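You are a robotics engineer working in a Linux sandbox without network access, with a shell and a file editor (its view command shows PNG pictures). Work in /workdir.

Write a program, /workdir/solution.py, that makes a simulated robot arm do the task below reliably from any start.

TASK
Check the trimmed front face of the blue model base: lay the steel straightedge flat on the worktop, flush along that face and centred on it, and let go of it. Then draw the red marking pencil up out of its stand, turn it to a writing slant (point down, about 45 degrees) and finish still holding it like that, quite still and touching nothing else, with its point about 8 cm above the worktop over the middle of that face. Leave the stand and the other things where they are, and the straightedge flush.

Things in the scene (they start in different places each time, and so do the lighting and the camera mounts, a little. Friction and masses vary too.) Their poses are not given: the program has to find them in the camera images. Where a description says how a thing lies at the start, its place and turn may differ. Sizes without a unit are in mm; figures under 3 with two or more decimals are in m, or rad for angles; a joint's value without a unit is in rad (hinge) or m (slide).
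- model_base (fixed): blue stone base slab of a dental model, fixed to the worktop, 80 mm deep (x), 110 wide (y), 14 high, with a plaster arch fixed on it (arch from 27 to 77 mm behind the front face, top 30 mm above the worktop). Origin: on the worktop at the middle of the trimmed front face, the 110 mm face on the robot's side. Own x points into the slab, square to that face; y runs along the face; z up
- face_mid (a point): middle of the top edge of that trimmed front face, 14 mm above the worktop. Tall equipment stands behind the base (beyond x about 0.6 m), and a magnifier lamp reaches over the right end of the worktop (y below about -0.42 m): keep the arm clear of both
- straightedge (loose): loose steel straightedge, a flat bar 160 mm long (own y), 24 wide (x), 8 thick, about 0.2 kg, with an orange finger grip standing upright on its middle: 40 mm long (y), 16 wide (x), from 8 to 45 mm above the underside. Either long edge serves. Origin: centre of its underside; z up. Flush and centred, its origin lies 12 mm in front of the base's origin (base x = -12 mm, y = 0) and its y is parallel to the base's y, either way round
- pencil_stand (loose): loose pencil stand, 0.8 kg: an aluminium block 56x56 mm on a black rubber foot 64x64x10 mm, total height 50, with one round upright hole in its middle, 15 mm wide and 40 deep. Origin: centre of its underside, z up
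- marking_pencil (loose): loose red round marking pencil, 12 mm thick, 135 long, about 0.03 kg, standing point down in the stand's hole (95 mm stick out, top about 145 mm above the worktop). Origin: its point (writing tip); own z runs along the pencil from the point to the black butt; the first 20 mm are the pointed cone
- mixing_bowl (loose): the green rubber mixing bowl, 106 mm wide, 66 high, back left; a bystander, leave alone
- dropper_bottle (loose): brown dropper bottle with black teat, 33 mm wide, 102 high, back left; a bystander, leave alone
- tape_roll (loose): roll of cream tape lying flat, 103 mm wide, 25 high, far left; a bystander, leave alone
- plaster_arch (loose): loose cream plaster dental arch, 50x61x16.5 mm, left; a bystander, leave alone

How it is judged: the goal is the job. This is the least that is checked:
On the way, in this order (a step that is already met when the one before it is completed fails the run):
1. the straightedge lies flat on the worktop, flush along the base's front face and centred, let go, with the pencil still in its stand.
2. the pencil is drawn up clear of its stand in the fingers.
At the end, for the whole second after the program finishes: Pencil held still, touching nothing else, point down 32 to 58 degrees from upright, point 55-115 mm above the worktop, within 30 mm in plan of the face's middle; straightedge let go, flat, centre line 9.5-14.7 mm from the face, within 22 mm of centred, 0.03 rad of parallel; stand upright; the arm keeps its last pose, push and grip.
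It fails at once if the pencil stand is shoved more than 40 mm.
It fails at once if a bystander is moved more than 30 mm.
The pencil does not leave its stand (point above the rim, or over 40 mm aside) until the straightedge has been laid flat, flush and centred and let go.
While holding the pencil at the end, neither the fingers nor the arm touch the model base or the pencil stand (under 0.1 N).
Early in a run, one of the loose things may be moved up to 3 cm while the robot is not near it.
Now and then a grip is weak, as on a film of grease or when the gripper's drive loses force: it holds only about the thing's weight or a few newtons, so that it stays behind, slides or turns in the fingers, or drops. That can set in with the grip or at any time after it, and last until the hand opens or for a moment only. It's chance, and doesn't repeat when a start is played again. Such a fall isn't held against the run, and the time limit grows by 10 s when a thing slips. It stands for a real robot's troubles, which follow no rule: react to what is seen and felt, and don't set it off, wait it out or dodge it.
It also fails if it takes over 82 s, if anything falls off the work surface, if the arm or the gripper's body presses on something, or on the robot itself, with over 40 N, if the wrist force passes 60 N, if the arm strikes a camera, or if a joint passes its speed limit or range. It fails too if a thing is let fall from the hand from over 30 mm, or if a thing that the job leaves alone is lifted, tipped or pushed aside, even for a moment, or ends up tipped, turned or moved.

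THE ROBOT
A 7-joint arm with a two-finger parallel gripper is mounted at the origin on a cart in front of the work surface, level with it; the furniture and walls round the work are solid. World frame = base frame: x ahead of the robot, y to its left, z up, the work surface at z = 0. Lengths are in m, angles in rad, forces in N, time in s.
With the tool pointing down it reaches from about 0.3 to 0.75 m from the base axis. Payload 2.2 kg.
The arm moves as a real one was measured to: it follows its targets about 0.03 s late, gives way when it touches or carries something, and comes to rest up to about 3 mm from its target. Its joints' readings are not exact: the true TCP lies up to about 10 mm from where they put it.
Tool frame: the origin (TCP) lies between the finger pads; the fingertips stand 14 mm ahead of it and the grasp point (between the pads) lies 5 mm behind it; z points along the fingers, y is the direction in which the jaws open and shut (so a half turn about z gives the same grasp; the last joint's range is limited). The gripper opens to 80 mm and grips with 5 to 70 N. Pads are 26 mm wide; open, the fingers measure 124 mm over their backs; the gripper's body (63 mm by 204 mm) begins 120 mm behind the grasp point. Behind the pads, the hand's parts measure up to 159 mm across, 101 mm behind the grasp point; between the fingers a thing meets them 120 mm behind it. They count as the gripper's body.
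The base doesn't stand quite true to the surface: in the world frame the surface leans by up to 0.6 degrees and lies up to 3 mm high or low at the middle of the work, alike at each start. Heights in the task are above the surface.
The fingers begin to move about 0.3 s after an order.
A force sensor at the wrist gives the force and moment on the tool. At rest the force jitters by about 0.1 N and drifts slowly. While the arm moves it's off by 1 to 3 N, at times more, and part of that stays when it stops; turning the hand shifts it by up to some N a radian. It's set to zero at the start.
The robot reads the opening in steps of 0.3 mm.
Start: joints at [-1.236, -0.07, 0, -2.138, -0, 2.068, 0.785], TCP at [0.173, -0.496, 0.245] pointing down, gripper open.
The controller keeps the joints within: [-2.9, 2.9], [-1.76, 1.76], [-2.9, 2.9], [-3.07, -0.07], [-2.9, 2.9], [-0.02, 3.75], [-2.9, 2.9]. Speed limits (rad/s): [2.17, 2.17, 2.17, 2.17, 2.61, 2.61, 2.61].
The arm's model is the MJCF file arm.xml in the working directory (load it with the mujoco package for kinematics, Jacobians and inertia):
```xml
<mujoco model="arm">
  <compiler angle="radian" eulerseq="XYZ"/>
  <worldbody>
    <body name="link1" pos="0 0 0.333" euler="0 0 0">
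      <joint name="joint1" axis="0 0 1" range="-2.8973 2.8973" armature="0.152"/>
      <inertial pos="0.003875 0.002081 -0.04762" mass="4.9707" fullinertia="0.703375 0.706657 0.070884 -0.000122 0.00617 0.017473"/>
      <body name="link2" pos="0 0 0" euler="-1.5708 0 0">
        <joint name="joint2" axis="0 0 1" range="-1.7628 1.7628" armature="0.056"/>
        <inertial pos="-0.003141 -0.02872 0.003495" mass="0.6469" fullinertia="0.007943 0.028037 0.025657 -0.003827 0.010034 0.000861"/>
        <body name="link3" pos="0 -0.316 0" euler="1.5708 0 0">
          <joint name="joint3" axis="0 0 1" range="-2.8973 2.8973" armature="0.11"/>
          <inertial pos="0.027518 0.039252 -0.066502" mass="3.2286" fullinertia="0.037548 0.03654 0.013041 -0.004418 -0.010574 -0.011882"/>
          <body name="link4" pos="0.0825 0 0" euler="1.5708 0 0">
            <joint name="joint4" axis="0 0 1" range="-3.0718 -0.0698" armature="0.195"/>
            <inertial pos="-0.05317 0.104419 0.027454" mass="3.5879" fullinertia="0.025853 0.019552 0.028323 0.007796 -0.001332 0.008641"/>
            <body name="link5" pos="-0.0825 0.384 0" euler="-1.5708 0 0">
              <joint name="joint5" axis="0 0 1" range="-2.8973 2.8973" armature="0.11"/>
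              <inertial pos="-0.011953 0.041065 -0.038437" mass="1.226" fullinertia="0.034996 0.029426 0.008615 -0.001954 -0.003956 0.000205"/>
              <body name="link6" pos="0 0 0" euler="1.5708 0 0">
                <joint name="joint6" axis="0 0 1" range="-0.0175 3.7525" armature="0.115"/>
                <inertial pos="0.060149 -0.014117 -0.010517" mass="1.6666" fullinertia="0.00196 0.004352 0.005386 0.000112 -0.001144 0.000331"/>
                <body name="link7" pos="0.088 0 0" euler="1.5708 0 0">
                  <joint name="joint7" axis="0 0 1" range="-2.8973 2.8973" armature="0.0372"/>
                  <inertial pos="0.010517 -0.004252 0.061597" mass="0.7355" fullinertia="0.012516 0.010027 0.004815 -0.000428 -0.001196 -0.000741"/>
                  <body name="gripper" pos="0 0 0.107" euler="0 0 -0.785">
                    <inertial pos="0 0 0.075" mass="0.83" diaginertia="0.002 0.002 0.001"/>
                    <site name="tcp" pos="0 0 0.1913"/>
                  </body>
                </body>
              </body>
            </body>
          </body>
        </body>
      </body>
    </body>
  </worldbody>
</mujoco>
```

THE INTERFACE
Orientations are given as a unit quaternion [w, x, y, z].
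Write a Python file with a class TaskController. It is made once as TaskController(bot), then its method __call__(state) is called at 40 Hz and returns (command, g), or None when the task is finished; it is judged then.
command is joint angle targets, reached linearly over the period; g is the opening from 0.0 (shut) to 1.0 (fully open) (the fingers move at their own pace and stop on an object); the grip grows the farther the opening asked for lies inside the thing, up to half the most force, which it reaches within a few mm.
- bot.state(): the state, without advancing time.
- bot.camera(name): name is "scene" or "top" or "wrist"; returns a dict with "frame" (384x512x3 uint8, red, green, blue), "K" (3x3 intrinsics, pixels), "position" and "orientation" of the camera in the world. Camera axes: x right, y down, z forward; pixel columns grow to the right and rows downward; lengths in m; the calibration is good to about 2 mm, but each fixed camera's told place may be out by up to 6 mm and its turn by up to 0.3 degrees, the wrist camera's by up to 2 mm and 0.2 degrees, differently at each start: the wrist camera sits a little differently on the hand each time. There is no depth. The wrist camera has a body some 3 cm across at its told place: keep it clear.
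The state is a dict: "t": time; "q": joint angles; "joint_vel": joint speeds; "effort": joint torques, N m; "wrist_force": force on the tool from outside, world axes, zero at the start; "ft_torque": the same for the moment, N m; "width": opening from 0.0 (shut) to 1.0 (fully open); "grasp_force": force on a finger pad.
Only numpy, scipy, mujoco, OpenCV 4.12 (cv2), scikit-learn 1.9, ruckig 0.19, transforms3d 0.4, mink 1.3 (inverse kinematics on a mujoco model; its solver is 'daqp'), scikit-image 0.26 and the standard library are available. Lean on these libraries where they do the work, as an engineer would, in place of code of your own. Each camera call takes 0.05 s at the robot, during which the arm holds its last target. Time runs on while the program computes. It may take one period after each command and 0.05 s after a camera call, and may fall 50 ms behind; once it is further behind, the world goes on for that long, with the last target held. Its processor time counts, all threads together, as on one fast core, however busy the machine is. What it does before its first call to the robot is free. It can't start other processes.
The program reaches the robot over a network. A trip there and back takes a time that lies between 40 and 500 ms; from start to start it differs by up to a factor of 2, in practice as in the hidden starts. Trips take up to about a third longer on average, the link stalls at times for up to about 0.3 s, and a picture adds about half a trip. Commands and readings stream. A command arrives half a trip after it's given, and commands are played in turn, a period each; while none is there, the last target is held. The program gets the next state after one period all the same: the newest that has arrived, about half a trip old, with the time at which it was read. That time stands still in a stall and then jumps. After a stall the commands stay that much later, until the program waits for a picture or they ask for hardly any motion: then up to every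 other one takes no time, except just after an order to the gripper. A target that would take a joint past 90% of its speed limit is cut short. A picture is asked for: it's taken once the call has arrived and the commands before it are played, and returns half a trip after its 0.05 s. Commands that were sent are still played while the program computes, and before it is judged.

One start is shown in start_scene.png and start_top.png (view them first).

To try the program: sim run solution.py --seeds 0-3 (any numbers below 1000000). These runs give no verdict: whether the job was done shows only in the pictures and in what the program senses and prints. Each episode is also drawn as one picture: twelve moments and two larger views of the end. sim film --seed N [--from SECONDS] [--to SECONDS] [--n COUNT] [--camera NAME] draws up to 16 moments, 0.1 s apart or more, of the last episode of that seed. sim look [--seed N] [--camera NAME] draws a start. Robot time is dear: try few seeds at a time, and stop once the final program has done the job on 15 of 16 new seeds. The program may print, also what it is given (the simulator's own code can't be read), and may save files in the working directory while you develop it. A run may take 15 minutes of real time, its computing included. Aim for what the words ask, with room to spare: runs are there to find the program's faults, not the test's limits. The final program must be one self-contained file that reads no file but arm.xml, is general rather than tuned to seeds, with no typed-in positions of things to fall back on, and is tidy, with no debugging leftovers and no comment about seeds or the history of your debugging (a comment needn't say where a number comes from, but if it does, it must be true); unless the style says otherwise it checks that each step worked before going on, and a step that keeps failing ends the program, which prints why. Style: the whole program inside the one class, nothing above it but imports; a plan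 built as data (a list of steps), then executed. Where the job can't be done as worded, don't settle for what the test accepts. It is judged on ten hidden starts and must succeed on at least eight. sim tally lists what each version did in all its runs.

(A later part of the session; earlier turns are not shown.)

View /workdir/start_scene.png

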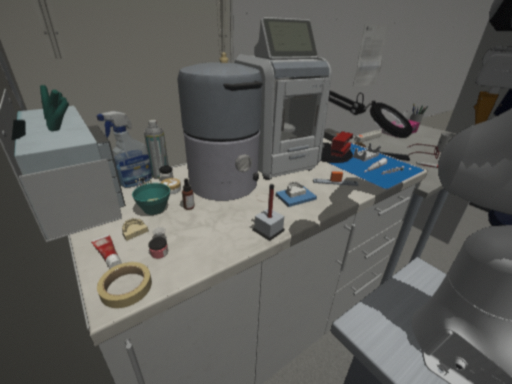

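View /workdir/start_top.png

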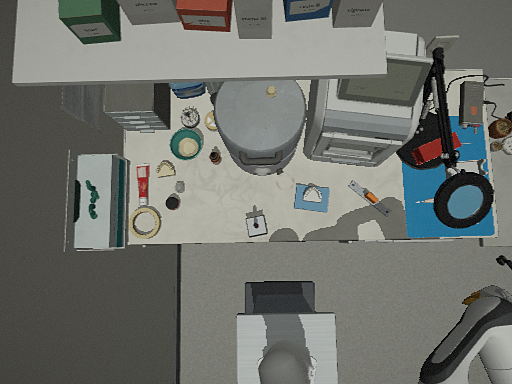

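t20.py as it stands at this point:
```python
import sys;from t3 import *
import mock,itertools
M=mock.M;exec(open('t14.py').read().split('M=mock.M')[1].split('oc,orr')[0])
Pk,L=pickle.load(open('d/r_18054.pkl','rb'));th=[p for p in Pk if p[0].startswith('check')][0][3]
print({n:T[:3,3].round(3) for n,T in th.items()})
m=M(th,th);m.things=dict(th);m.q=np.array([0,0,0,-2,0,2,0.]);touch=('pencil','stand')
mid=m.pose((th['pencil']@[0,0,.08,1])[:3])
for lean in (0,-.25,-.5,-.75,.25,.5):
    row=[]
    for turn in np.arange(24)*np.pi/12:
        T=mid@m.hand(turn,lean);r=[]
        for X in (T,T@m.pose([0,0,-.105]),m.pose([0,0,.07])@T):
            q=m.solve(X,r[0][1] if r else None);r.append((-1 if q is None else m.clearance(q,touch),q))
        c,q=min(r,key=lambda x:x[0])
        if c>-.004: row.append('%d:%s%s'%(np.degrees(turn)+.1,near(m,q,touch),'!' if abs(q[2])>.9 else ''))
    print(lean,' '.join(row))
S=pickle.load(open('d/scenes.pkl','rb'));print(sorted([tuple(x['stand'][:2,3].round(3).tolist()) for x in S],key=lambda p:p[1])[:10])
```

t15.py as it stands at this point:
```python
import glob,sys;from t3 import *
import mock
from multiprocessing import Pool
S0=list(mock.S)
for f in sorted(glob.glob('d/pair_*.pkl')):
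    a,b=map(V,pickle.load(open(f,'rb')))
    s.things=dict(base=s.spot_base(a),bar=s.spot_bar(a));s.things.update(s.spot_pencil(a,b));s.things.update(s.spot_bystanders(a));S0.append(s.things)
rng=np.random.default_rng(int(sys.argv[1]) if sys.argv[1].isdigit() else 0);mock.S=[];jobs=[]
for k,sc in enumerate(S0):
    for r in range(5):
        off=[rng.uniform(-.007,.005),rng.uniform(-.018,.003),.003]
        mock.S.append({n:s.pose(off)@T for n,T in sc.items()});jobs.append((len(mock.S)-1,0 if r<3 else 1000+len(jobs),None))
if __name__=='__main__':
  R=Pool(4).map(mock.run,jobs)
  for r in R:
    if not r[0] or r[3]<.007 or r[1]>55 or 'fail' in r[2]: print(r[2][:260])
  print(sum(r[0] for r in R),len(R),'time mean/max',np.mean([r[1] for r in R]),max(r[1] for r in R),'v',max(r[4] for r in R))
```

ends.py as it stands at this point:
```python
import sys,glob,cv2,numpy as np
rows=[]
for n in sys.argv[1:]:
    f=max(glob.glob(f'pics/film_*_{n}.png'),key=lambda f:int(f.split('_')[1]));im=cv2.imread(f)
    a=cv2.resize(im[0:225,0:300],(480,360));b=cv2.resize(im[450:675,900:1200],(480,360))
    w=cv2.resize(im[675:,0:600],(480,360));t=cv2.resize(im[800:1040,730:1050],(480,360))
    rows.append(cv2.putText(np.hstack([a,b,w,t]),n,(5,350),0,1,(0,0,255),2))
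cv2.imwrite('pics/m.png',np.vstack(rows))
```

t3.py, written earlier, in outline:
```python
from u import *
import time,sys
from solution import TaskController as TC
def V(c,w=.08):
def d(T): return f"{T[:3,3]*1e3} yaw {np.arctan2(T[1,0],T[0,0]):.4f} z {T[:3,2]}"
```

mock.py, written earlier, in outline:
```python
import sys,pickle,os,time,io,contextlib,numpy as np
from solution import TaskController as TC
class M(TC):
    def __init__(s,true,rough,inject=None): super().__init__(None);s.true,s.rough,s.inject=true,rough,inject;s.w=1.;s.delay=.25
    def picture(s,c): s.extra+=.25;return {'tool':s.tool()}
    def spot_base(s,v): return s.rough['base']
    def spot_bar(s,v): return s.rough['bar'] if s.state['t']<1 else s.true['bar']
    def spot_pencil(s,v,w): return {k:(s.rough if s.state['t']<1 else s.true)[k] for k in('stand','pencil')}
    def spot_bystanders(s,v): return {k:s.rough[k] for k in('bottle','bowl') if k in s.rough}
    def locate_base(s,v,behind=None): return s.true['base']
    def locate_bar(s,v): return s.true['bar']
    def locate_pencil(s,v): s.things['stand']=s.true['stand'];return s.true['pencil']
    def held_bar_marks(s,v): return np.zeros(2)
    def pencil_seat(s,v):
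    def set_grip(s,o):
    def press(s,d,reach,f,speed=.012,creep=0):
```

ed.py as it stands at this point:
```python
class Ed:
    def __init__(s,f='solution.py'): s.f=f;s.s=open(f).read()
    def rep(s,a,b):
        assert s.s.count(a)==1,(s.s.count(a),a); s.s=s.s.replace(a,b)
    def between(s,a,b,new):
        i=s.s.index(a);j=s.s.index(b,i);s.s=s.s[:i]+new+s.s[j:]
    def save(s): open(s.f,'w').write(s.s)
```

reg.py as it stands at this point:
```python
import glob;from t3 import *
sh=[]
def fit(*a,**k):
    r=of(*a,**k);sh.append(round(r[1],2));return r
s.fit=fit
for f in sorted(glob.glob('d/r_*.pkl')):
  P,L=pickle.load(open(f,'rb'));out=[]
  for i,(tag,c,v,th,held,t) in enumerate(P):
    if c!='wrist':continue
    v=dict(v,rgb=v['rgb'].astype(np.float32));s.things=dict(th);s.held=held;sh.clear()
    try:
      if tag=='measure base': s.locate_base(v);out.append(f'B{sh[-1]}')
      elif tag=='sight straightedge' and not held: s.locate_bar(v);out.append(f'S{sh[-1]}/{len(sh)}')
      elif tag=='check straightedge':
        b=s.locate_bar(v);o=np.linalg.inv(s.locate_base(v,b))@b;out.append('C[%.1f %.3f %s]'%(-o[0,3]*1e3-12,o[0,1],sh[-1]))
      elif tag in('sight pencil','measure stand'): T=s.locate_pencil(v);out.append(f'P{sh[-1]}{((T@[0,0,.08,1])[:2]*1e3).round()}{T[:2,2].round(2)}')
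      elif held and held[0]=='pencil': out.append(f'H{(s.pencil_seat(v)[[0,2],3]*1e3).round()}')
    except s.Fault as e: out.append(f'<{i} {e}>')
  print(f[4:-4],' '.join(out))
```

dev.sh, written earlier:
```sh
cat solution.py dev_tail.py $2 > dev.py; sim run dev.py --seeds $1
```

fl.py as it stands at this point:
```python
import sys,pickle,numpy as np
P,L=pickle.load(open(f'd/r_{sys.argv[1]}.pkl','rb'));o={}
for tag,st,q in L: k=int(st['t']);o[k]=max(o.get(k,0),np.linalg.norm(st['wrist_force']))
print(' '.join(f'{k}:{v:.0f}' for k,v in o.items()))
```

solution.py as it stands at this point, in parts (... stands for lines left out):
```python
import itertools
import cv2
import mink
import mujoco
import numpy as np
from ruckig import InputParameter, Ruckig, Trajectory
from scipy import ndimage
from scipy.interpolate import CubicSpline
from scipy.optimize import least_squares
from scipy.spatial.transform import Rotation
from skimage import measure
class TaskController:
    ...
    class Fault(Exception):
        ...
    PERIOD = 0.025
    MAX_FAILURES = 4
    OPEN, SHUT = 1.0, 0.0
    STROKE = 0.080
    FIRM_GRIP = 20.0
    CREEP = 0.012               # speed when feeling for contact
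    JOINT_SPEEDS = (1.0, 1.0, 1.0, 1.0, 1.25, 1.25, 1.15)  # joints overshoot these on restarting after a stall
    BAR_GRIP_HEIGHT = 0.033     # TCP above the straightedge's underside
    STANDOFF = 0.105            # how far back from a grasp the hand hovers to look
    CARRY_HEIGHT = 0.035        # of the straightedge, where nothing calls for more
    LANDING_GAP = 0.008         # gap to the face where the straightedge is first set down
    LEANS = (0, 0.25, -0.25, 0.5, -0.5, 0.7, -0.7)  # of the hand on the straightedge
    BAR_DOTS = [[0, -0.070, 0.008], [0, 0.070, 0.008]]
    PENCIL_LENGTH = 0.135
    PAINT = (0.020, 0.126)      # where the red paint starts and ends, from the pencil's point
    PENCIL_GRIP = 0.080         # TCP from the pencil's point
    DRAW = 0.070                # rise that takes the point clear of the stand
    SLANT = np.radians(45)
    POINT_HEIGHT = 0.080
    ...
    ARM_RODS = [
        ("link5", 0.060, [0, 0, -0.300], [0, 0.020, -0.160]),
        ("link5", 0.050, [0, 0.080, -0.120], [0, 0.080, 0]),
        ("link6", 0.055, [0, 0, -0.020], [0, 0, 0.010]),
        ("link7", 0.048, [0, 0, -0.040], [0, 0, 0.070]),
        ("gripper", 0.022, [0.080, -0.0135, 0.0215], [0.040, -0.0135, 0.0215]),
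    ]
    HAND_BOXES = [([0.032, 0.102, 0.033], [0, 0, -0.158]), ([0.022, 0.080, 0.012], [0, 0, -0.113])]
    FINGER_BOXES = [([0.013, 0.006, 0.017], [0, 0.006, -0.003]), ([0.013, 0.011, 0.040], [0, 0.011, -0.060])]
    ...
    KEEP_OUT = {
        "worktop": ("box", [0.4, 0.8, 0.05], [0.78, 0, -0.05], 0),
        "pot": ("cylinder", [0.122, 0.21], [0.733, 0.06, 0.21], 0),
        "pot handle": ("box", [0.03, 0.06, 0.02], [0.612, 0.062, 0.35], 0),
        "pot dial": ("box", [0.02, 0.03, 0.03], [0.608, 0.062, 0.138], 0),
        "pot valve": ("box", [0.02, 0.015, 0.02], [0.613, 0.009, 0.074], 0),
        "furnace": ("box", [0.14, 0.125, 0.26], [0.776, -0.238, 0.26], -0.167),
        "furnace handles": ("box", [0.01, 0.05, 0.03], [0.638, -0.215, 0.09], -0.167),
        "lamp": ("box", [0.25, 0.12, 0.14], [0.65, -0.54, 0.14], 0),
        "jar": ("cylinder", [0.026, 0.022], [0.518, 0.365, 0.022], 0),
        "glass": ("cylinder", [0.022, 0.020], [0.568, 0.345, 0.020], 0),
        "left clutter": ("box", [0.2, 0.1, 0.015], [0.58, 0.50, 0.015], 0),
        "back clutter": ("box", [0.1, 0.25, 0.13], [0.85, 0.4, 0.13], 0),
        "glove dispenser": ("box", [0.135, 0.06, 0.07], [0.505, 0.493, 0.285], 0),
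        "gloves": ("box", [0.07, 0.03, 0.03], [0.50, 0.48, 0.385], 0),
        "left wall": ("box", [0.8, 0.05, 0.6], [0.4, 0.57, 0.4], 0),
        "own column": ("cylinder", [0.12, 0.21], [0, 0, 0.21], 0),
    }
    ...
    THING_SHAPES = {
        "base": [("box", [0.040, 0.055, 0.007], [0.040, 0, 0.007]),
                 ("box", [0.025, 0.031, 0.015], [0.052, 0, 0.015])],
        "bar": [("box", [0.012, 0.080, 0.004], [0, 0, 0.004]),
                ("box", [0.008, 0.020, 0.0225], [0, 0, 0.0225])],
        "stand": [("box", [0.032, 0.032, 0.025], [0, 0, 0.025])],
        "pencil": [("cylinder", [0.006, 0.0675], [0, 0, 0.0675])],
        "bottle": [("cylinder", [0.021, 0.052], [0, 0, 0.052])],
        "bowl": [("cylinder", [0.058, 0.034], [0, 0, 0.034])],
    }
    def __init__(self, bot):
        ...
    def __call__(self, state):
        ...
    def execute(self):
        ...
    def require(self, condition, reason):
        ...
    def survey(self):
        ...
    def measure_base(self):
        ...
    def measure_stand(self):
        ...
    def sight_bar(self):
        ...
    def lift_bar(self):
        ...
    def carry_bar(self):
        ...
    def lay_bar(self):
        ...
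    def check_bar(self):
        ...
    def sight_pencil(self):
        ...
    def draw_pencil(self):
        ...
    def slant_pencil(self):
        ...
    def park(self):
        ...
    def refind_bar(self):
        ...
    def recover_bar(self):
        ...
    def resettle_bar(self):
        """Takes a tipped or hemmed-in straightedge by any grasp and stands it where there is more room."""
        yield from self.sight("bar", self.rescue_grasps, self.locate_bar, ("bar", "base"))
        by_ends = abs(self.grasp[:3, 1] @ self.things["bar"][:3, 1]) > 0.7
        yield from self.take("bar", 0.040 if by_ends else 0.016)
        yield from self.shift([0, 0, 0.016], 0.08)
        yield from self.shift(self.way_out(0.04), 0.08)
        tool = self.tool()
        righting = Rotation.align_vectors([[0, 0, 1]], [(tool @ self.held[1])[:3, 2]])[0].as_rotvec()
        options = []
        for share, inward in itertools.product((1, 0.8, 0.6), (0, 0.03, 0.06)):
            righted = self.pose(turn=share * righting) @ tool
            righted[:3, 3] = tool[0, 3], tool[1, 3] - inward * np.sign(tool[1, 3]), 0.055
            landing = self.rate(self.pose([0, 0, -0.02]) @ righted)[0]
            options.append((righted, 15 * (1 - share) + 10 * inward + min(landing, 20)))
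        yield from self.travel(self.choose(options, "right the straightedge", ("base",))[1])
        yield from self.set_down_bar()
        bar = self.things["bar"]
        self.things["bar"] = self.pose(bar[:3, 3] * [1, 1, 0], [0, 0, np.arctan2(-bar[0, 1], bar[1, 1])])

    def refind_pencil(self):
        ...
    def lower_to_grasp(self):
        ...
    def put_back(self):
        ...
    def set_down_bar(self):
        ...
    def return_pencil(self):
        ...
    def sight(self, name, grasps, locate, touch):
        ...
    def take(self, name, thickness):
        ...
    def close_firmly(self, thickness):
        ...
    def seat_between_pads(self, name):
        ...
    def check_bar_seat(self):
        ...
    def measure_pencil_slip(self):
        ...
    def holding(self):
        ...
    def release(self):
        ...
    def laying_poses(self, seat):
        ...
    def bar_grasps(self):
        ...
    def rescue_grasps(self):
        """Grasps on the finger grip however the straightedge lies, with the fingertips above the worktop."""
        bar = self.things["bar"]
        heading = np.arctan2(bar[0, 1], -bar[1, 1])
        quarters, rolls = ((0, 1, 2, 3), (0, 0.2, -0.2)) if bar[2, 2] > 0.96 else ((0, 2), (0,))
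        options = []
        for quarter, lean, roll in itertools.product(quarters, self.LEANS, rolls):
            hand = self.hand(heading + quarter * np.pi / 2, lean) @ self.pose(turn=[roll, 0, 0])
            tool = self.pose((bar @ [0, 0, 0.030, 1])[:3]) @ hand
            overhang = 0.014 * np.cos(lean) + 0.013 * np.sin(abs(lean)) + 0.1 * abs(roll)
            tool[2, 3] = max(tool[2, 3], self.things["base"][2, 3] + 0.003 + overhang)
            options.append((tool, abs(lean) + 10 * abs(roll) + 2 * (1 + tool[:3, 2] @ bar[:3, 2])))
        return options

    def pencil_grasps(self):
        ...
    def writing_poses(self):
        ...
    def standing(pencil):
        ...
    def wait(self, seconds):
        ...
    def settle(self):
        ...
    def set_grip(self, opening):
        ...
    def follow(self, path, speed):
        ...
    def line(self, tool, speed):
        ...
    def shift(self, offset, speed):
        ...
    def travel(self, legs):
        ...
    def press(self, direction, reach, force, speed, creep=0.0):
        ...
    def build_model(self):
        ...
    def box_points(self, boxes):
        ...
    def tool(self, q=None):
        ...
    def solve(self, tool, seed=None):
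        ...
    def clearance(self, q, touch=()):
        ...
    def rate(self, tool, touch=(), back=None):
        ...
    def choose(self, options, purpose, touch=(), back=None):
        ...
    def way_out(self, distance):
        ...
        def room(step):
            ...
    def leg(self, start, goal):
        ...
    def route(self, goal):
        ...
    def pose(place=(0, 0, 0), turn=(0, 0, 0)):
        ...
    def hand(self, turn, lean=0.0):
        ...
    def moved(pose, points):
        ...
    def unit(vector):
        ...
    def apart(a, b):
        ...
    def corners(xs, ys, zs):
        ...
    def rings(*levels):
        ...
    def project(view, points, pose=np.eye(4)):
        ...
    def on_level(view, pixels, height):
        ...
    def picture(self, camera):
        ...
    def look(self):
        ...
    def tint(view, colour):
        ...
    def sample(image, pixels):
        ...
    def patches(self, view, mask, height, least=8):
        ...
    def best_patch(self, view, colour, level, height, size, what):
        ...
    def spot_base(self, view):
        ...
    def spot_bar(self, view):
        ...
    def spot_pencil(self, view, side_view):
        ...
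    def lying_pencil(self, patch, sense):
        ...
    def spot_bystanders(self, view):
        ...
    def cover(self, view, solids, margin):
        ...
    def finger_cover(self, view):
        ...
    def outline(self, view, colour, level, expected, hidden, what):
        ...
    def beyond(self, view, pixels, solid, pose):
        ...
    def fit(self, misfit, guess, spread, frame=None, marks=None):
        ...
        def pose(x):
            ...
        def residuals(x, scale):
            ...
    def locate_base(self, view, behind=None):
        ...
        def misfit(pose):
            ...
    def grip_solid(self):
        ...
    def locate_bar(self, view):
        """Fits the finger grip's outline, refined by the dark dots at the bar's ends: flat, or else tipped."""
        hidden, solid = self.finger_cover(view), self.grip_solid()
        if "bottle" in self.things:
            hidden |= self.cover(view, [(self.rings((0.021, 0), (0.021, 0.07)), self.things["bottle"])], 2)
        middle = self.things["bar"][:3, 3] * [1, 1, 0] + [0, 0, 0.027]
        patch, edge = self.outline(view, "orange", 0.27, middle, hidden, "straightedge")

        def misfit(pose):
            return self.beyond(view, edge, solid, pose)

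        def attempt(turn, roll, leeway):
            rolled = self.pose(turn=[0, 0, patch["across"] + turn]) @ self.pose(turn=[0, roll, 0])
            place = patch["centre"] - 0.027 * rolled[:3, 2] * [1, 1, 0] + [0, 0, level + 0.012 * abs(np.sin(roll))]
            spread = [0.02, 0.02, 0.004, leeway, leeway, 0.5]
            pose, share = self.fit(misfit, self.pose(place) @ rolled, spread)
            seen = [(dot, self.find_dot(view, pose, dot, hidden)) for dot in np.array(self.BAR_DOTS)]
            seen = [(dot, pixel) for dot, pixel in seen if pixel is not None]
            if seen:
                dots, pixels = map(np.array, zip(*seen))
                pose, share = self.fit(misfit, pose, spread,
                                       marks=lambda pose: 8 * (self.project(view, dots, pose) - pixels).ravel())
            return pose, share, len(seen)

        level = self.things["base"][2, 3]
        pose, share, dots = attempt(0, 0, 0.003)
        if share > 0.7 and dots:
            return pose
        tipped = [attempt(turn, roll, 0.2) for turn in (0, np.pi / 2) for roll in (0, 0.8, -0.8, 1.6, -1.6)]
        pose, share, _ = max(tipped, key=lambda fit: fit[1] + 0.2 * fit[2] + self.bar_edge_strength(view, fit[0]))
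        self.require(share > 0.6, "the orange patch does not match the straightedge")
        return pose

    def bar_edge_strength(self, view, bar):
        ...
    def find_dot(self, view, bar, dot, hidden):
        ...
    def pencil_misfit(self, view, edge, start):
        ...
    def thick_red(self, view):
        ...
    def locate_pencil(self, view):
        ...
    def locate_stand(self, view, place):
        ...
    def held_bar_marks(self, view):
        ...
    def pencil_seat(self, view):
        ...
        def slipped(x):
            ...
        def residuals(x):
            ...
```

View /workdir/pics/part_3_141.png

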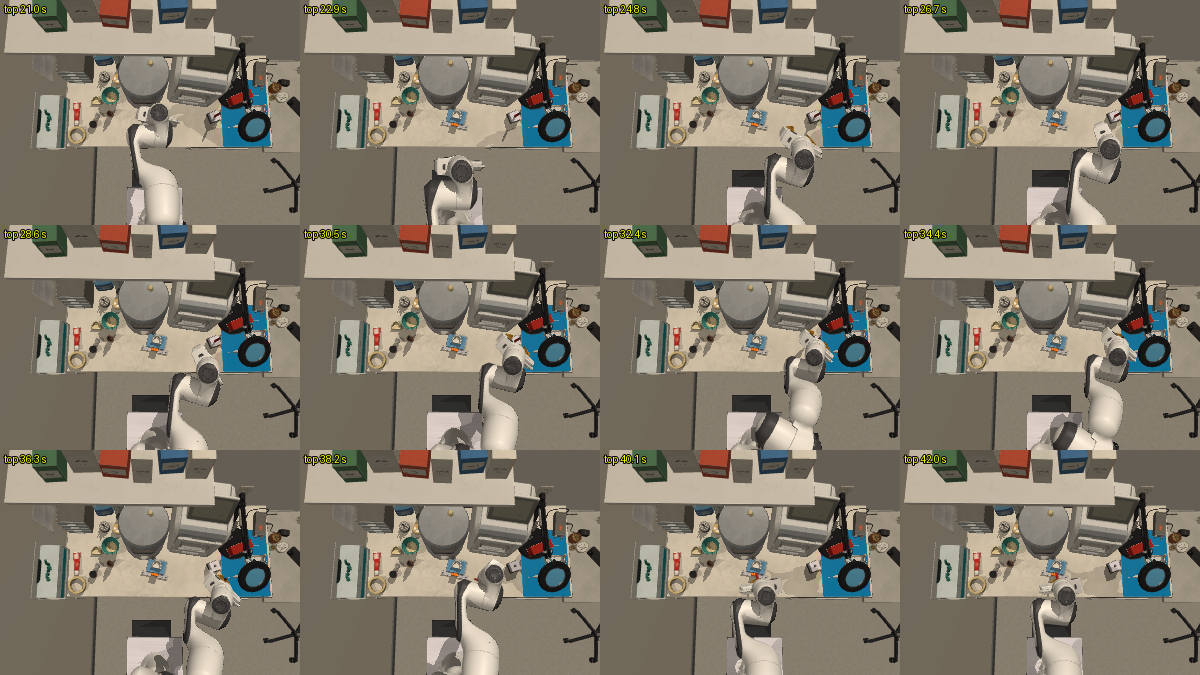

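```bash
cd /workdir && cat >> t20.py <<'EOF'
for x,y in itertools.product((.53,.55,.57),(-.33,-.345,-.36)):
    m.things['stand']=m.pose([x,y,.003]);m.things['pencil']=m.pose([x,y,.013]);mid=m.pose([x,y,.093]);o=[]
    for lean in (0,-.25,-.5,-.75,-1.):
        best=0
        for turn in np.arange(24)*np.pi/12:
            T=mid@m.hand(turn,lean);c=1
            if m.rate(T,touch,m.pose([0,0,-.105]))[1] is None or m.rate(m.pose([0,0,.07])@T,touch)[1] is None: continue
            q=None
            for X in (T,T@m.pose([0,0,-.105]),m.pose([0,0,.07])@T): q=m.solve(X,q);c=min(c,m.clearance(q,touch) if q is not None else 0)
            best=max(best,c)
        o.append(round(best*1e3))
    print(x,y,o)
EOF
OMP_NUM_THREADS=1 python t20.py | tail -9
```

```text
0.53 -0.33 [7, 18, 40, 35, 40]
0.53 -0.345 [0, 6, 26, 32, 33]
0.53 -0.36 [3, 4, 18, 17, 26]
0.55 -0.33 [0, 8, 23, 32, 22]
0.55 -0.345 [0, 3, 20, 18, 13]
0.55 -0.36 [3, 0, 10, 17, 17]
0.57 -0.33 [0, 0, 13, 12, 2]
0.57 -0.345 [0, 0, 3, 9, 0]
0.57 -0.36 [0, 0, 0, 3, 0]
```

```bash
cd /workdir && sed -i 's/for lean in (0, -0.25, -0.5)\]/for lean in (0, -0.25, -0.5, -0.75)]/' solution.py && export OMP_NUM_THREADS=1 OPENBLAS_NUM_THREADS=1 && python t15.py 2 | grep -e FAIL -e fail -e time; md5sum solution.py; sim run solution.py --seeds 141 | grep -v drawn; sim run solution.py --seeds 148-150 | grep -v drawn && python ends.py 141 148 149 150
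```

View /workdir/pics/m.png

```text
87/0 ok t46 cpu1.6 v0.48 a4 c7@9 lim0.06 2.0 s: 'sight straightedge' failed: there is no room to grasp the bar
88/1088 ok t59 cpu2.1 v0.44 a4 c8@3 lim0.40 3.4 s: 'sight straightedge' failed: there is no room to grasp the bar
212/0 ok t49 cpu1.1 v0.48 a4 c1@9 lim0.09 3.2 s: 'sight straightedge' failed: there is no room to grasp the bar
213/1213 ok t53 cpu1.3 v0.48 a5 c0@10 lim0.09 5.0 s: 'sight straightedge' failed: there is no room to grasp the bar
214/1214 ok t53 cpu1.1 v0.47 a5 c17@10 lim0.06 3.2 s: 'sight straightedge' failed: there is no room to grasp the bar
290 290 time mean/max 38.745227423443914 58.75265860399806 v 0.4923801943404733
c3cd609f85251239c2701f107a56a210  solution.py
seed 141: ran (47.48 s, 1.67 s of it while the program computed)
  peaks (forces smoothed over 0.04 s; joint_speed as a share of its limit): {'wrist_N': 8.75, 'joint_speed': 0.52}
  printed:
    21.6 s: straightedge flush: gap -1.0 mm, off centre 1.2 mm, skew -0.002 rad
    28.7 s: 'sight pencil' failed: there is no room to grasp the pencil
    46.1 s: done
1 run
seed 148: ran (41.35 s, 1.95 s of it while the program computed)
  peaks (forces smoothed over 0.04 s; joint_speed as a share of its limit): {'wrist_N': 9.35, 'joint_speed': 0.51}
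  printed:
    25.5 s: straightedge flush: gap -0.7 mm, off centre -0.1 mm, skew 0.001 rad
    40.0 s: done
seed 149: ran (8.53 s, 0.78 s of it while the program computed)
  peaks (forces smoothed over 0.04 s; joint_speed as a share of its limit): {'wrist_N': 2.92, 'joint_speed': 0.48}
  printed:
    6.8 s: 'sight straightedge' failed: there is no room to grasp the bar
    Giving up at 'sight straightedge': there is no room to grasp the bar
seed 150: ran (38.21 s, 1.54 s of it while the program computed)
  peaks (forces smoothed over 0.04 s; joint_speed as a share of its limit): {'wrist_N': 13.2, 'joint_speed': 0.49}
  printed:
    26.0 s: straightedge flush: gap -0.8 mm, off centre 0.3 mm, skew -0.002 rad
    36.9 s: done
3 run
```

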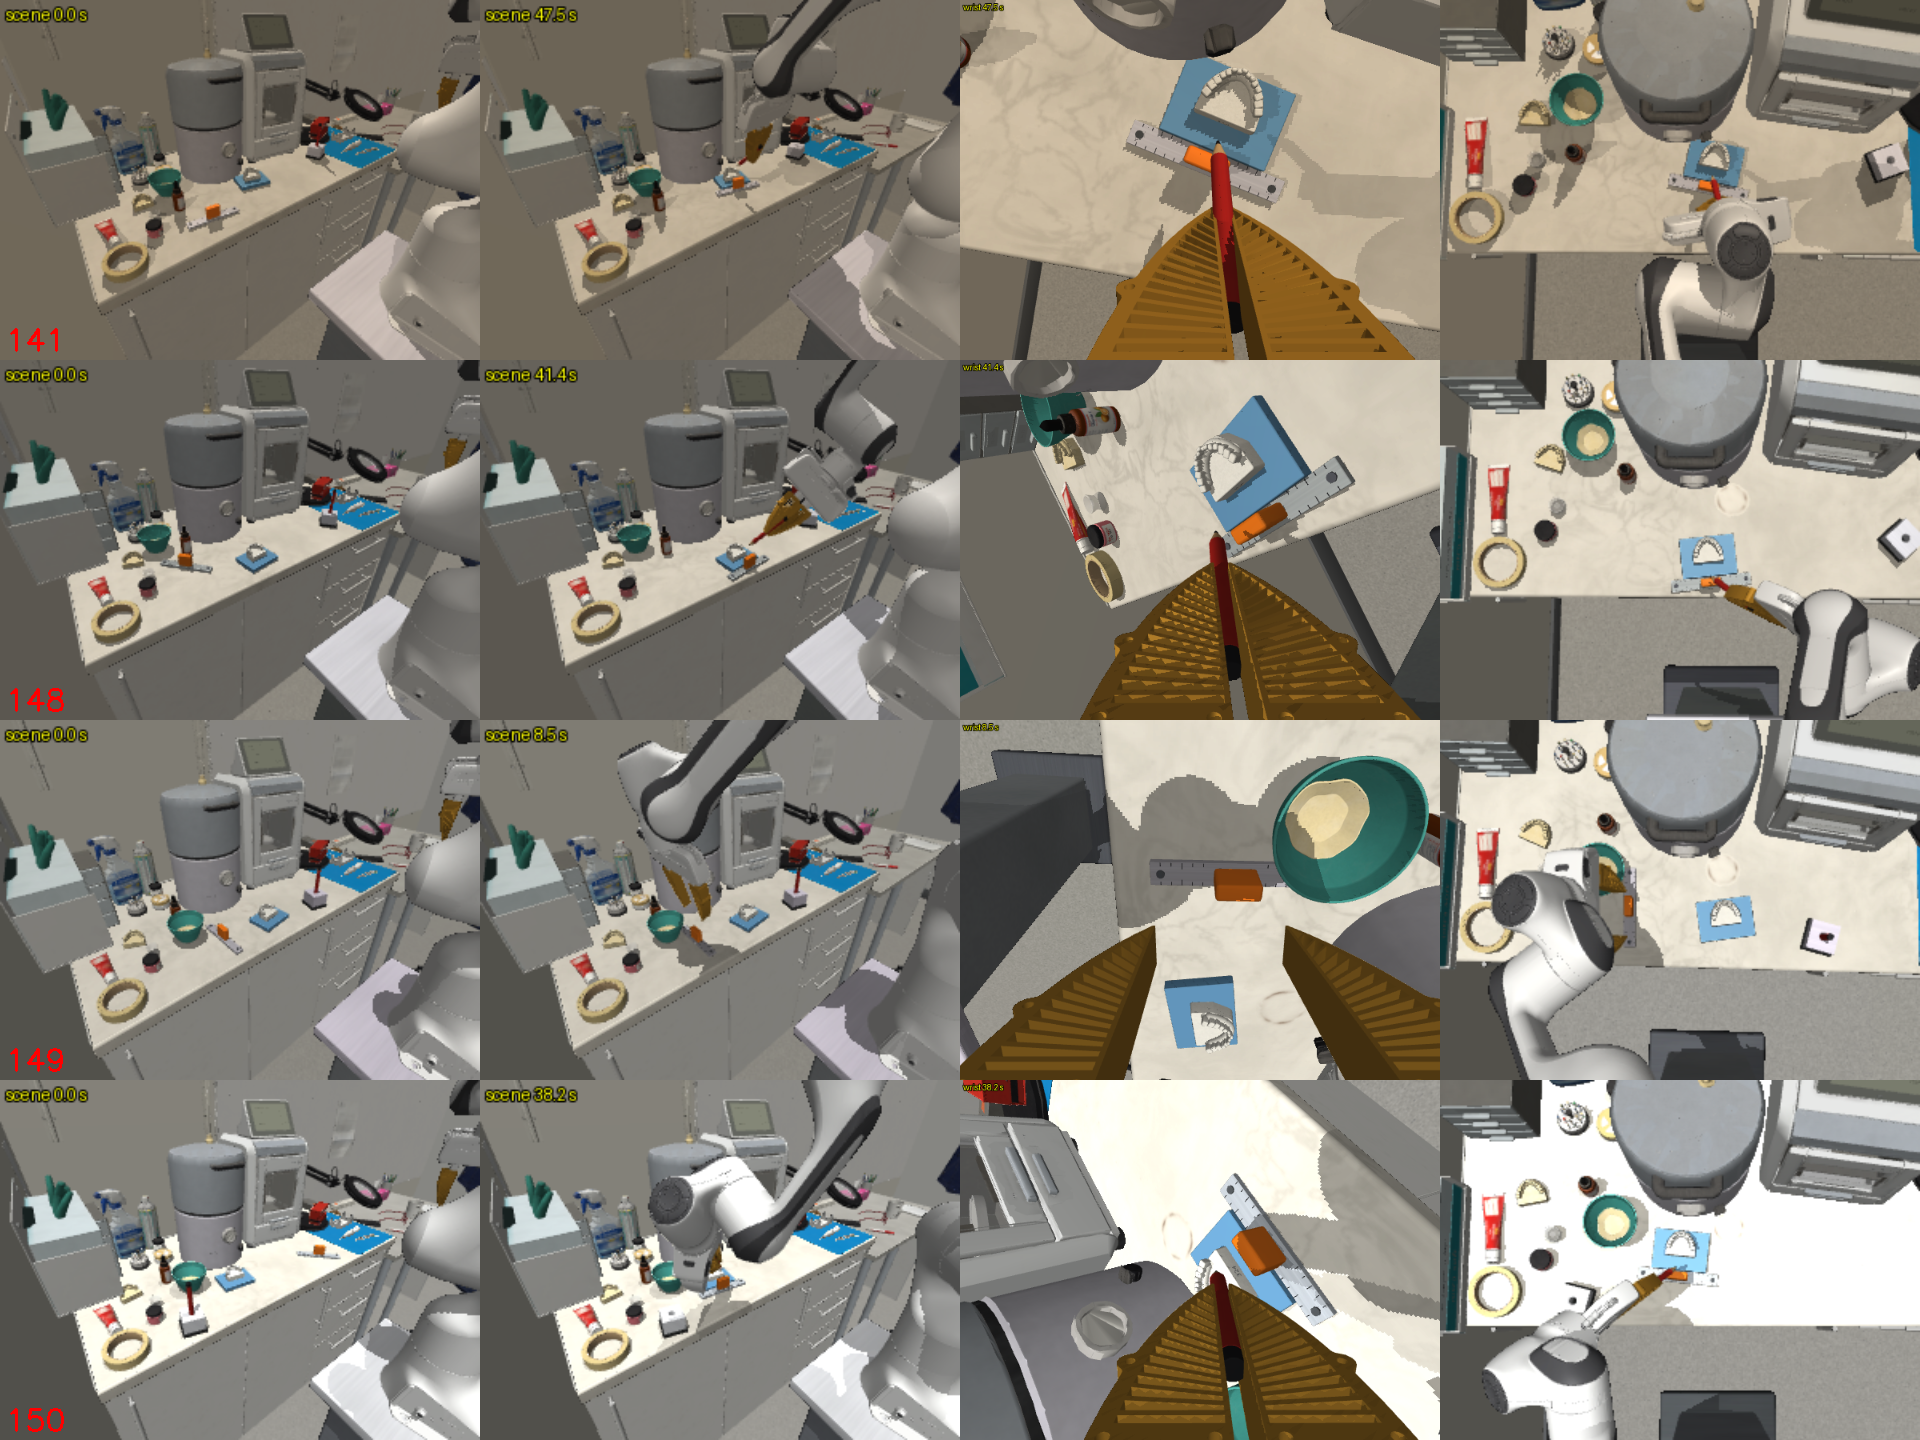

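```bash
cd /workdir && sh dev.sh 149 | tee d/last.txt; ID=$(grep -o 'id [0-9]*' d/last.txt | cut -c4-); cat > t21.py <<'EOF'
import sys;from t3 import *
import mock,itertools
M=mock.M;exec(open('t14.py').read().split('M=mock.M')[1].split('oc,orr')[0])
Pk,L=pickle.load(open(f'd/r_{sys.argv[1]}.pkl','rb'))
tag,c,v,th,held,t=[p for p in Pk if p[0].startswith('sight')][-1]
v=dict(v,rgb=v['rgb'].astype(np.float32));s.things=dict(th);b=s.locate_bar(v);print('\n',d(b));print({n:T[:3,3].round(3) for n,T in th.items()})
s.things['bar']=b;s.q=L[-1][2];print(s.q,near(s,s.q));touch=('bar','base');back=s.pose([0,0,-.105])
for name,G in(('bar',s.bar_grasps()),('rescue',s.rescue_grasps())):
  for T,c in G:
    q=s.solve(T)
    if q is None or s.clearance(q,touch)<-.003: continue
    q2=s.solve(T@back,q);r,qq=s.rate(T,touch,back)
    if name=='bar' or r<20: print(name,T[:3,2].round(2),T[:3,1].round(1),'%.1f %.1f'%(c,r),near(s,q,touch),q2 is not None and near(s,q2,touch),qq is not None and s.route(qq)[0])
cv2.imwrite('pics/m.png',cv2.resize(v['rgb'][...,::-1].astype(np.uint8),None,fx=2,fy=2))
EOF
OMP_NUM_THREADS=1 python t21.py $ID
```

View /workdir/pics/m.png

```text
seed 149: ran (9.02 s, 0.78 s of it while the program computed)
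  peaks (forces smoothed over 0.04 s; joint_speed as a share of its limit): {'wrist_N': 2.92, 'joint_speed': 0.48}
  printed:
    6.8 s: 'sight straightedge' failed: there is no room to grasp the bar
    Giving up at 'sight straightedge': there is no room to grasp the bar
    id 46465 susur@0.0 mebas@0.4 mesta@2.8 sistr@2.8
seed 149 drawn, picture: /workdir/pics/film_109_149.png
1 run
     share 1.00     share 0.76
 [501.2768 166.9804   3.17  ] yaw -1.5539 z [0.0039 0.0089 1.    ]
{'base': array([ 0.44 , -0.029,  0.004]), 'bar': array([0.495, 0.152, 0.004]), 'stand': array([ 0.449, -0.205,  0.004]), 'pencil': array([ 0.449, -0.205,  0.014]), 'bowl': array([0.566, 0.231, 0.004]), 'bottle': array([0.662, 0.218, 0.004])}
[ 0.4835  0.1056 -0.0265 -2.207  -0.2776  2.1902 -0.1897] bowl50
bar [-0.   -0.01 -1.  ] [-1. -0.  0.] 0.0 inf bowl0 pot handle17 False
bar [-0.   -0.01 -1.  ] [-1. -0.  0.] 1.0 inf bowl0 pot handle17 False
bar [-0.   -0.01 -1.  ] [-1. -0.  0.] 1.0 inf bowl0 pot handle17 False
bar [ 0.   -0.26 -0.97] [-1. -0.  0.] 0.5 inf bowl0 bowl49 False
bar [ 0.   -0.26 -0.97] [-1. -0.  0.] 1.5 inf bowl0 pot handle44 False
bar [ 0.   -0.26 -0.97] [-1. -0.  0.] 1.5 inf bowl0 bowl49 False
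bar [-0.01  0.24 -0.97] [-1. -0.  0.] 0.6 inf bowl0 pot handle2 False
bar [-0.01  0.24 -0.97] [-1. -0.  0.] 1.6 inf bowl0 pot0 False
bar [-0.01  0.24 -0.97] [-1. -0.  0.] 1.6 inf bowl0 pot handle2 False
bar [ 0.   -0.49 -0.87] [-1. -0.  0.] inf inf bowl0 glove dispenser-4 False
bar [ 0.   -0.49 -0.87] [-1. -0.  0.] inf inf bowl0 glove dispenser-7 False
bar [ 0.   -0.49 -0.87] [-1. -0.  0.] inf inf bowl0 glove dispenser-3 False
bar [-0.01  0.47 -0.88] [-1. -0.  0.] inf inf bowl0 pot5 False
bar [-0.01  0.47 -0.88] [-1. -0.  0.] inf inf bowl0 pot0 False
bar [-0.01  0.47 -0.88] [-1. -0.  0.] inf inf bowl0 pot18 False
bar [ 0.01 -0.65 -0.76] [-1. -0.  0.] inf inf glove dispenser-2 glove dispenser-50 False
bar [ 0.01 -0.65 -0.76] [-1. -0.  0.] inf inf glove dispenser-3 glove dispenser-50 False
bar [ 0.01 -0.65 -0.76] [-1. -0.  0.] inf inf glove dispenser-2 glove dispenser-50 False
bar [-0.01  0.64 -0.77] [-1. -0.  0.] inf inf bowl0 pot5 False
bar [-0.01  0.64 -0.77] [-1. -0.  0.] inf inf bowl0 pot0 False
bar [-0.01  0.64 -0.77] [-1. -0.  0.] inf inf bowl0 pot18 False
bar [-0.   -0.01 -1.  ] [ 1.  0. -0.] 0.0 inf bowl0 pot handle17 False
bar [-0.   -0.01 -1.  ] [ 1.  0. -0.] 1.0 inf bowl0 pot handle17 False
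bar [-0.   -0.01 -1.  ] [ 1.  0. -0.] 1.0 inf bowl0 pot handle17 False
bar [-0.01  0.24 -0.97] [ 1.  0. -0.] 0.5 inf bowl0 pot handle2 False
bar [-0.01  0.24 -0.97] [ 1.  0. -0.] 1.5 inf bowl0 pot0 False
bar [-0.01  0.24 -0.97] [ 1.  0. -0.] 1.5 inf bowl0 pot handle2 False
bar [ 0.   -0.26 -0.97] [ 1.  0. -0.] 0.6 inf bowl0 bowl49 False
bar [ 0.   -0.26 -0.97] [ 1.  0. -0.] 1.6 inf bowl0 bowl49 False
bar [ 0.   -0.26 -0.97] [ 1.  0. -0.] 1.6 inf bowl0 bowl49 False
bar [-0.01  0.47 -0.88] [ 1.  0. -0.] inf inf bowl0 pot5 False
bar [-0.01  0.47 -0.88] [ 1.  0. -0.] inf inf bowl0 pot0 False
bar [-0.01  0.47 -0.88] [ 1.  0. -0.] inf inf bowl0 pot18 False
bar [ 0.   -0.49 -0.87] [ 1.  0. -0.] inf inf bowl0 gloves19 False
bar [ 0.   -0.49 -0.87] [ 1.  0. -0.] inf inf bowl0 gloves19 False
bar [ 0.   -0.49 -0.87] [ 1.  0. -0.] inf inf bowl0 gloves20 False
bar [-0.01  0.64 -0.77] [ 1.  0. -0.] inf inf bowl0 pot5 False
bar [-0.01  0.64 -0.77] [ 1.  0. -0.] inf inf bowl0 pot0 False
bar [-0.01  0.64 -0.77] [ 1.  0. -0.] inf inf bowl0 pot18 False
bar [ 0.01 -0.65 -0.76] [ 1.  0. -0.] inf inf glove dispenser-2 gloves-48 False
bar [ 0.01 -0.65 -0.76] [ 1.  0. -0.] inf inf glove dispenser-3 gloves-48 False
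bar [ 0.01 -0.65 -0.76] [ 1.  0. -0.] inf inf glove dispenser-2 gloves-48 False
```

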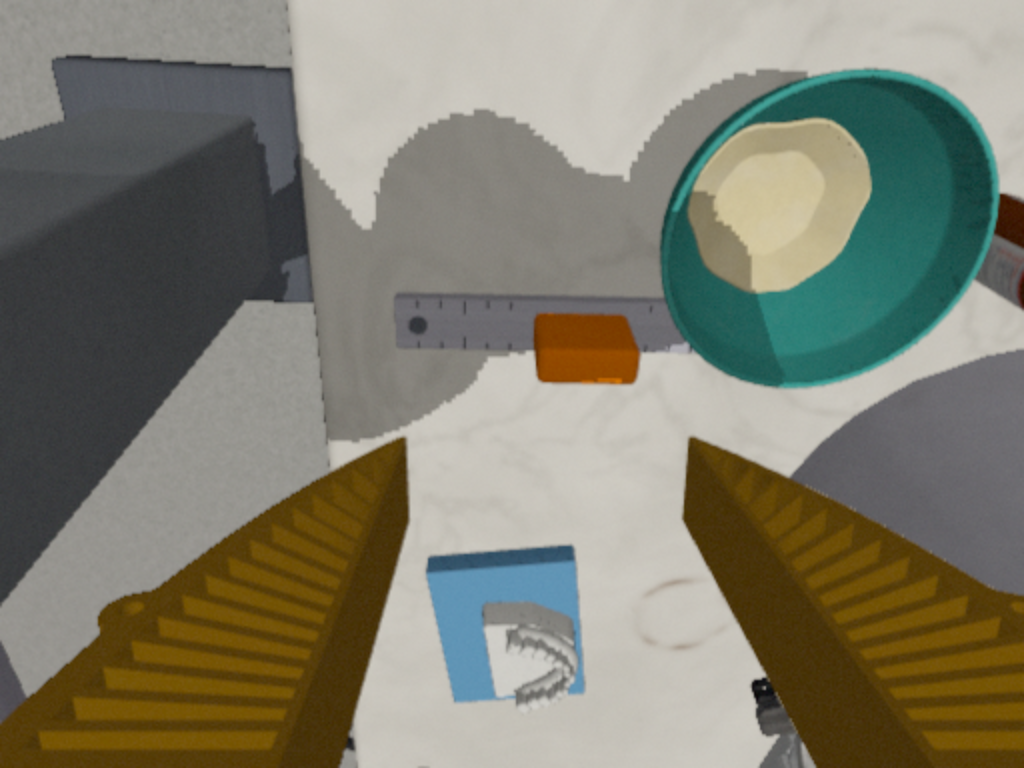

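```bash
cd /workdir && cp solution.py v_final3.py && cat > e_g.py <<'EOF'
from ed import Ed
e=Ed()
e.rep('''        hidden, solid = self.finger_cover(view), self.grip_solid()
''','''        bowl = ndimage.binary_dilation(ndimage.binary_opening(self.tint(view, "green") > 0.1), iterations=6)
        hidden, solid = self.finger_cover(view) | bowl, self.grip_solid()
''')
e.rep('''        yield from self.sight("bar", self.rescue_grasps''','''        if self.things["bar"][2, 2] > 0.96:
            self.jaw = 0.058
            yield from self.set_grip(self.jaw / self.STROKE)
        yield from self.sight("bar", self.rescue_grasps''')
e.between('        quarters, rolls =','            overhang = 0.014','''        if bar[2, 2] > 0.96:
            variants = itertools.product((0, 1, 2, 3), self.LEANS, (0, 0.2, -0.2), (0, 1, -1))
        else:
            variants = itertools.product((0, 2), self.LEANS, [0], [0])
        options = []
        for quarter, lean, roll, aside in variants:
            turn = heading + quarter * np.pi / 2
            offset = aside * (0.012 if quarter % 2 else 0.006) * np.array([np.cos(turn), np.sin(turn), 0])
            hand = self.hand(turn, lean) @ self.pose(turn=[roll, 0, 0])
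            tool = self.pose((bar @ [0, 0, 0.030, 1])[:3] + offset) @ hand
''')
e.rep('''            options.append((tool, abs(lean) + 10 * abs(roll) + 2 * (1 + tool[:3, 2] @ bar[:3, 2])))
''','''            options.append((tool, abs(lean) + 10 * abs(roll) + abs(aside) + 2 * (1 + tool[:3, 2] @ bar[:3, 2])))
''')
e.save()
EOF
python e_g.py; export OMP_NUM_THREADS=1 OPENBLAS_NUM_THREADS=1; sed -i 's/^s.things\[.bar.\]=b;/s.jaw=.058;s.things["bar"]=b;/' t21.py; python t21.py 46465 | grep -v "^bar" | head -30; python reg.py
```

```text
     share 1.00     share 0.76
 [501.2768 166.9804   3.17  ] yaw -1.5539 z [0.0039 0.0089 1.    ]
{'base': array([ 0.44 , -0.029,  0.004]), 'bar': array([0.495, 0.152, 0.004]), 'stand': array([ 0.449, -0.205,  0.004]), 'pencil': array([ 0.449, -0.205,  0.014]), 'bowl': array([0.566, 0.231, 0.004]), 'bottle': array([0.662, 0.218, 0.004])}
[ 0.4835  0.1056 -0.0265 -2.207  -0.2776  2.1902 -0.1897] back clutter50
rescue [-0.  0. -1.] [-0.  1.  0.] 1.0 2.7 bowl8 back clutter50 0.05
rescue [ 0.   -0.2  -0.98] [-0.   1.  -0.2] 3.0 3.1 bowl7 back clutter50 0.04976485597169698
rescue [-0.    0.2  -0.98] [-0.   1.   0.2] 3.0 2.3 bowl9 pot handle43 0.04348920959257897
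rescue [-0.24 -0.2  -0.95] [-0.1  1.  -0.2] 3.3 19.2 bowl2 pot handle4 0.0039944731231362435
rescue [ 0.25  0.   -0.97] [-0.  1.  0.] 1.3 3.7 bowl8 back clutter50 0.04937668077554828
rescue [ 0.25 -0.19 -0.95] [ 0.   1.  -0.2] 3.3 3.3 bowl7 back clutter50 0.04935267011126852
rescue [ 0.24  0.2  -0.95] [-0.1  1.   0.2] 3.4 3.6 bowl9 back clutter50 0.05
rescue [ 0.47 -0.19 -0.86] [ 0.1  1.  -0.2] 3.8 7.9 bowl3 own column38 0.03817599342715289
rescue [ 0.64  0.01 -0.76] [-0.  1.  0.] 2.2 9.7 bowl5 own column7 -0.0047148930261048175
rescue [ 0. -0. -1.] [ 0. -1.  0.] 1.0 2.7 bowl8 pot handle43 0.03695711066337121
rescue [ 0.   -0.2  -0.98] [ 0.  -1.   0.2] 3.0 3.1 bowl7 back clutter50 0.02552296745020792
rescue [ 0.25  0.   -0.97] [ 0. -1.  0.] 1.3 3.7 bowl8 back clutter50 0.043090254122147675
rescue [ 0.24  0.2  -0.95] [ 0.1 -1.  -0.2] 3.4 3.6 bowl9 back clutter50 0.027589143061677823
rescue [ 0.25 -0.19 -0.95] [-0.  -1.   0.2] 3.3 3.3 bowl7 back clutter50 0.028069756067992002
rescue [-0.24 -0.2  -0.95] [ 0.1 -1.   0.2] 3.3 19.2 bowl2 pot handle4 0.003994473123137217
rescue [ 0.47 -0.19 -0.86] [-0.1 -1.   0.2] 3.8 7.9 bowl3 own column38 0.028727570164885648
15487 B1.0 S1.0/2 S1.0/2 C[0.4 -0.000 1.0] P1.0[ 544. -316.][ 0.05 -0.02] H[42. 59.] H[46. 63.] H[46. 63.]
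18054 B0.98 S1.0/2 S1.0/2 C[-1.0 -0.001 0.96]
19474 B1.0 S0.74/2 S0.99/2 S0.97/2 C[-0.9 -0.001 1.0] P1.0[560. 225.][-0.02 -0.05] H[ 4. 76.] H[ 4. 76.]
36589 B1.0 B1.0 B1.0 B1.0
44880 B1.0 S1.0/2 C[-0.6 0.001 1.0] P1.0[ 534. -236.][-0.05 -0.02] P1.0[ 532. -233.][-0.04 -0.03] H[ 1. 76.] H[ 0. 75.]
46465 B1.0 S0.76/2
52579 
56418 B1.0 S1.0/2 S0.99/2 S1.0/2 S1.0/2 S1.0/2 S1.0/2
66554 B1.0 S0.98/2 S1.0/2 C[-0.1 0.000 0.87] P1.0[535. 175.][-0.02 -0.04] H[ 3. 76.] H[ 2. 77.]
67933 B1.0 S0.74/2 C[0.1 -0.002 1.0] P1.0[ 518. -345.][-0.03 -0.03] H[24. 73.] H[24. 73.]
68287 B1.0 P1.0[452. 139.][0.04 0.03] S0.98/2 S0.99/2 S1.0/2 C[0.0 0.002 1.0] P1.0[451. 139.][0.03 0.03] H[ 1. 74.] H[ 1. 74.]
78249 B1.0 P1.0[ 523. -293.][0.01 0.04] H[-0. 76.] P0.96[ 430. -275.][-0.99 -0.14] H[77. 11.] H[77. 10.]
78589 B1.0 S0.99/2 S0.99/2 C[-0.0 0.001 1.0] P0.86[ 547. -363.][-0.04 -0.03] H[42. 65.] H[41. 65.] H[41. 66.] P0.98[ 548. -367.][ 0.02 -0.1 ] H[39. 68.] H[39. 68.]
80242 B1.0 S1.0/2 C[-0.5 -0.003 1.0] P0.97[536. 196.][ 0.05 -0.04] H[ 6. 74.] H[ 6. 74.]
8389 B1.0 S1.0/2 S1.0/2 S0.64/13 S1.0/13 S1.0/2 S1.0/2 C[0.3 -0.002 1.0]
97950 B1.0 S0.73/2 S0.71/2 C[-0.7 0.006 1.0] P0.94[592. 207.][-0.04  0.  ] P0.95[592. 207.][-0.04 -0.  ] P1.0[592. 207.][-0.04 -0.  ] H[38. 91.] P0.96[599. 206.][ 0.06 -0.02] P0.97[597. 206.][ 0.07 -0.03] H[ 8. 81.] H[ 7. 82.] H[ 7. 82.]
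```

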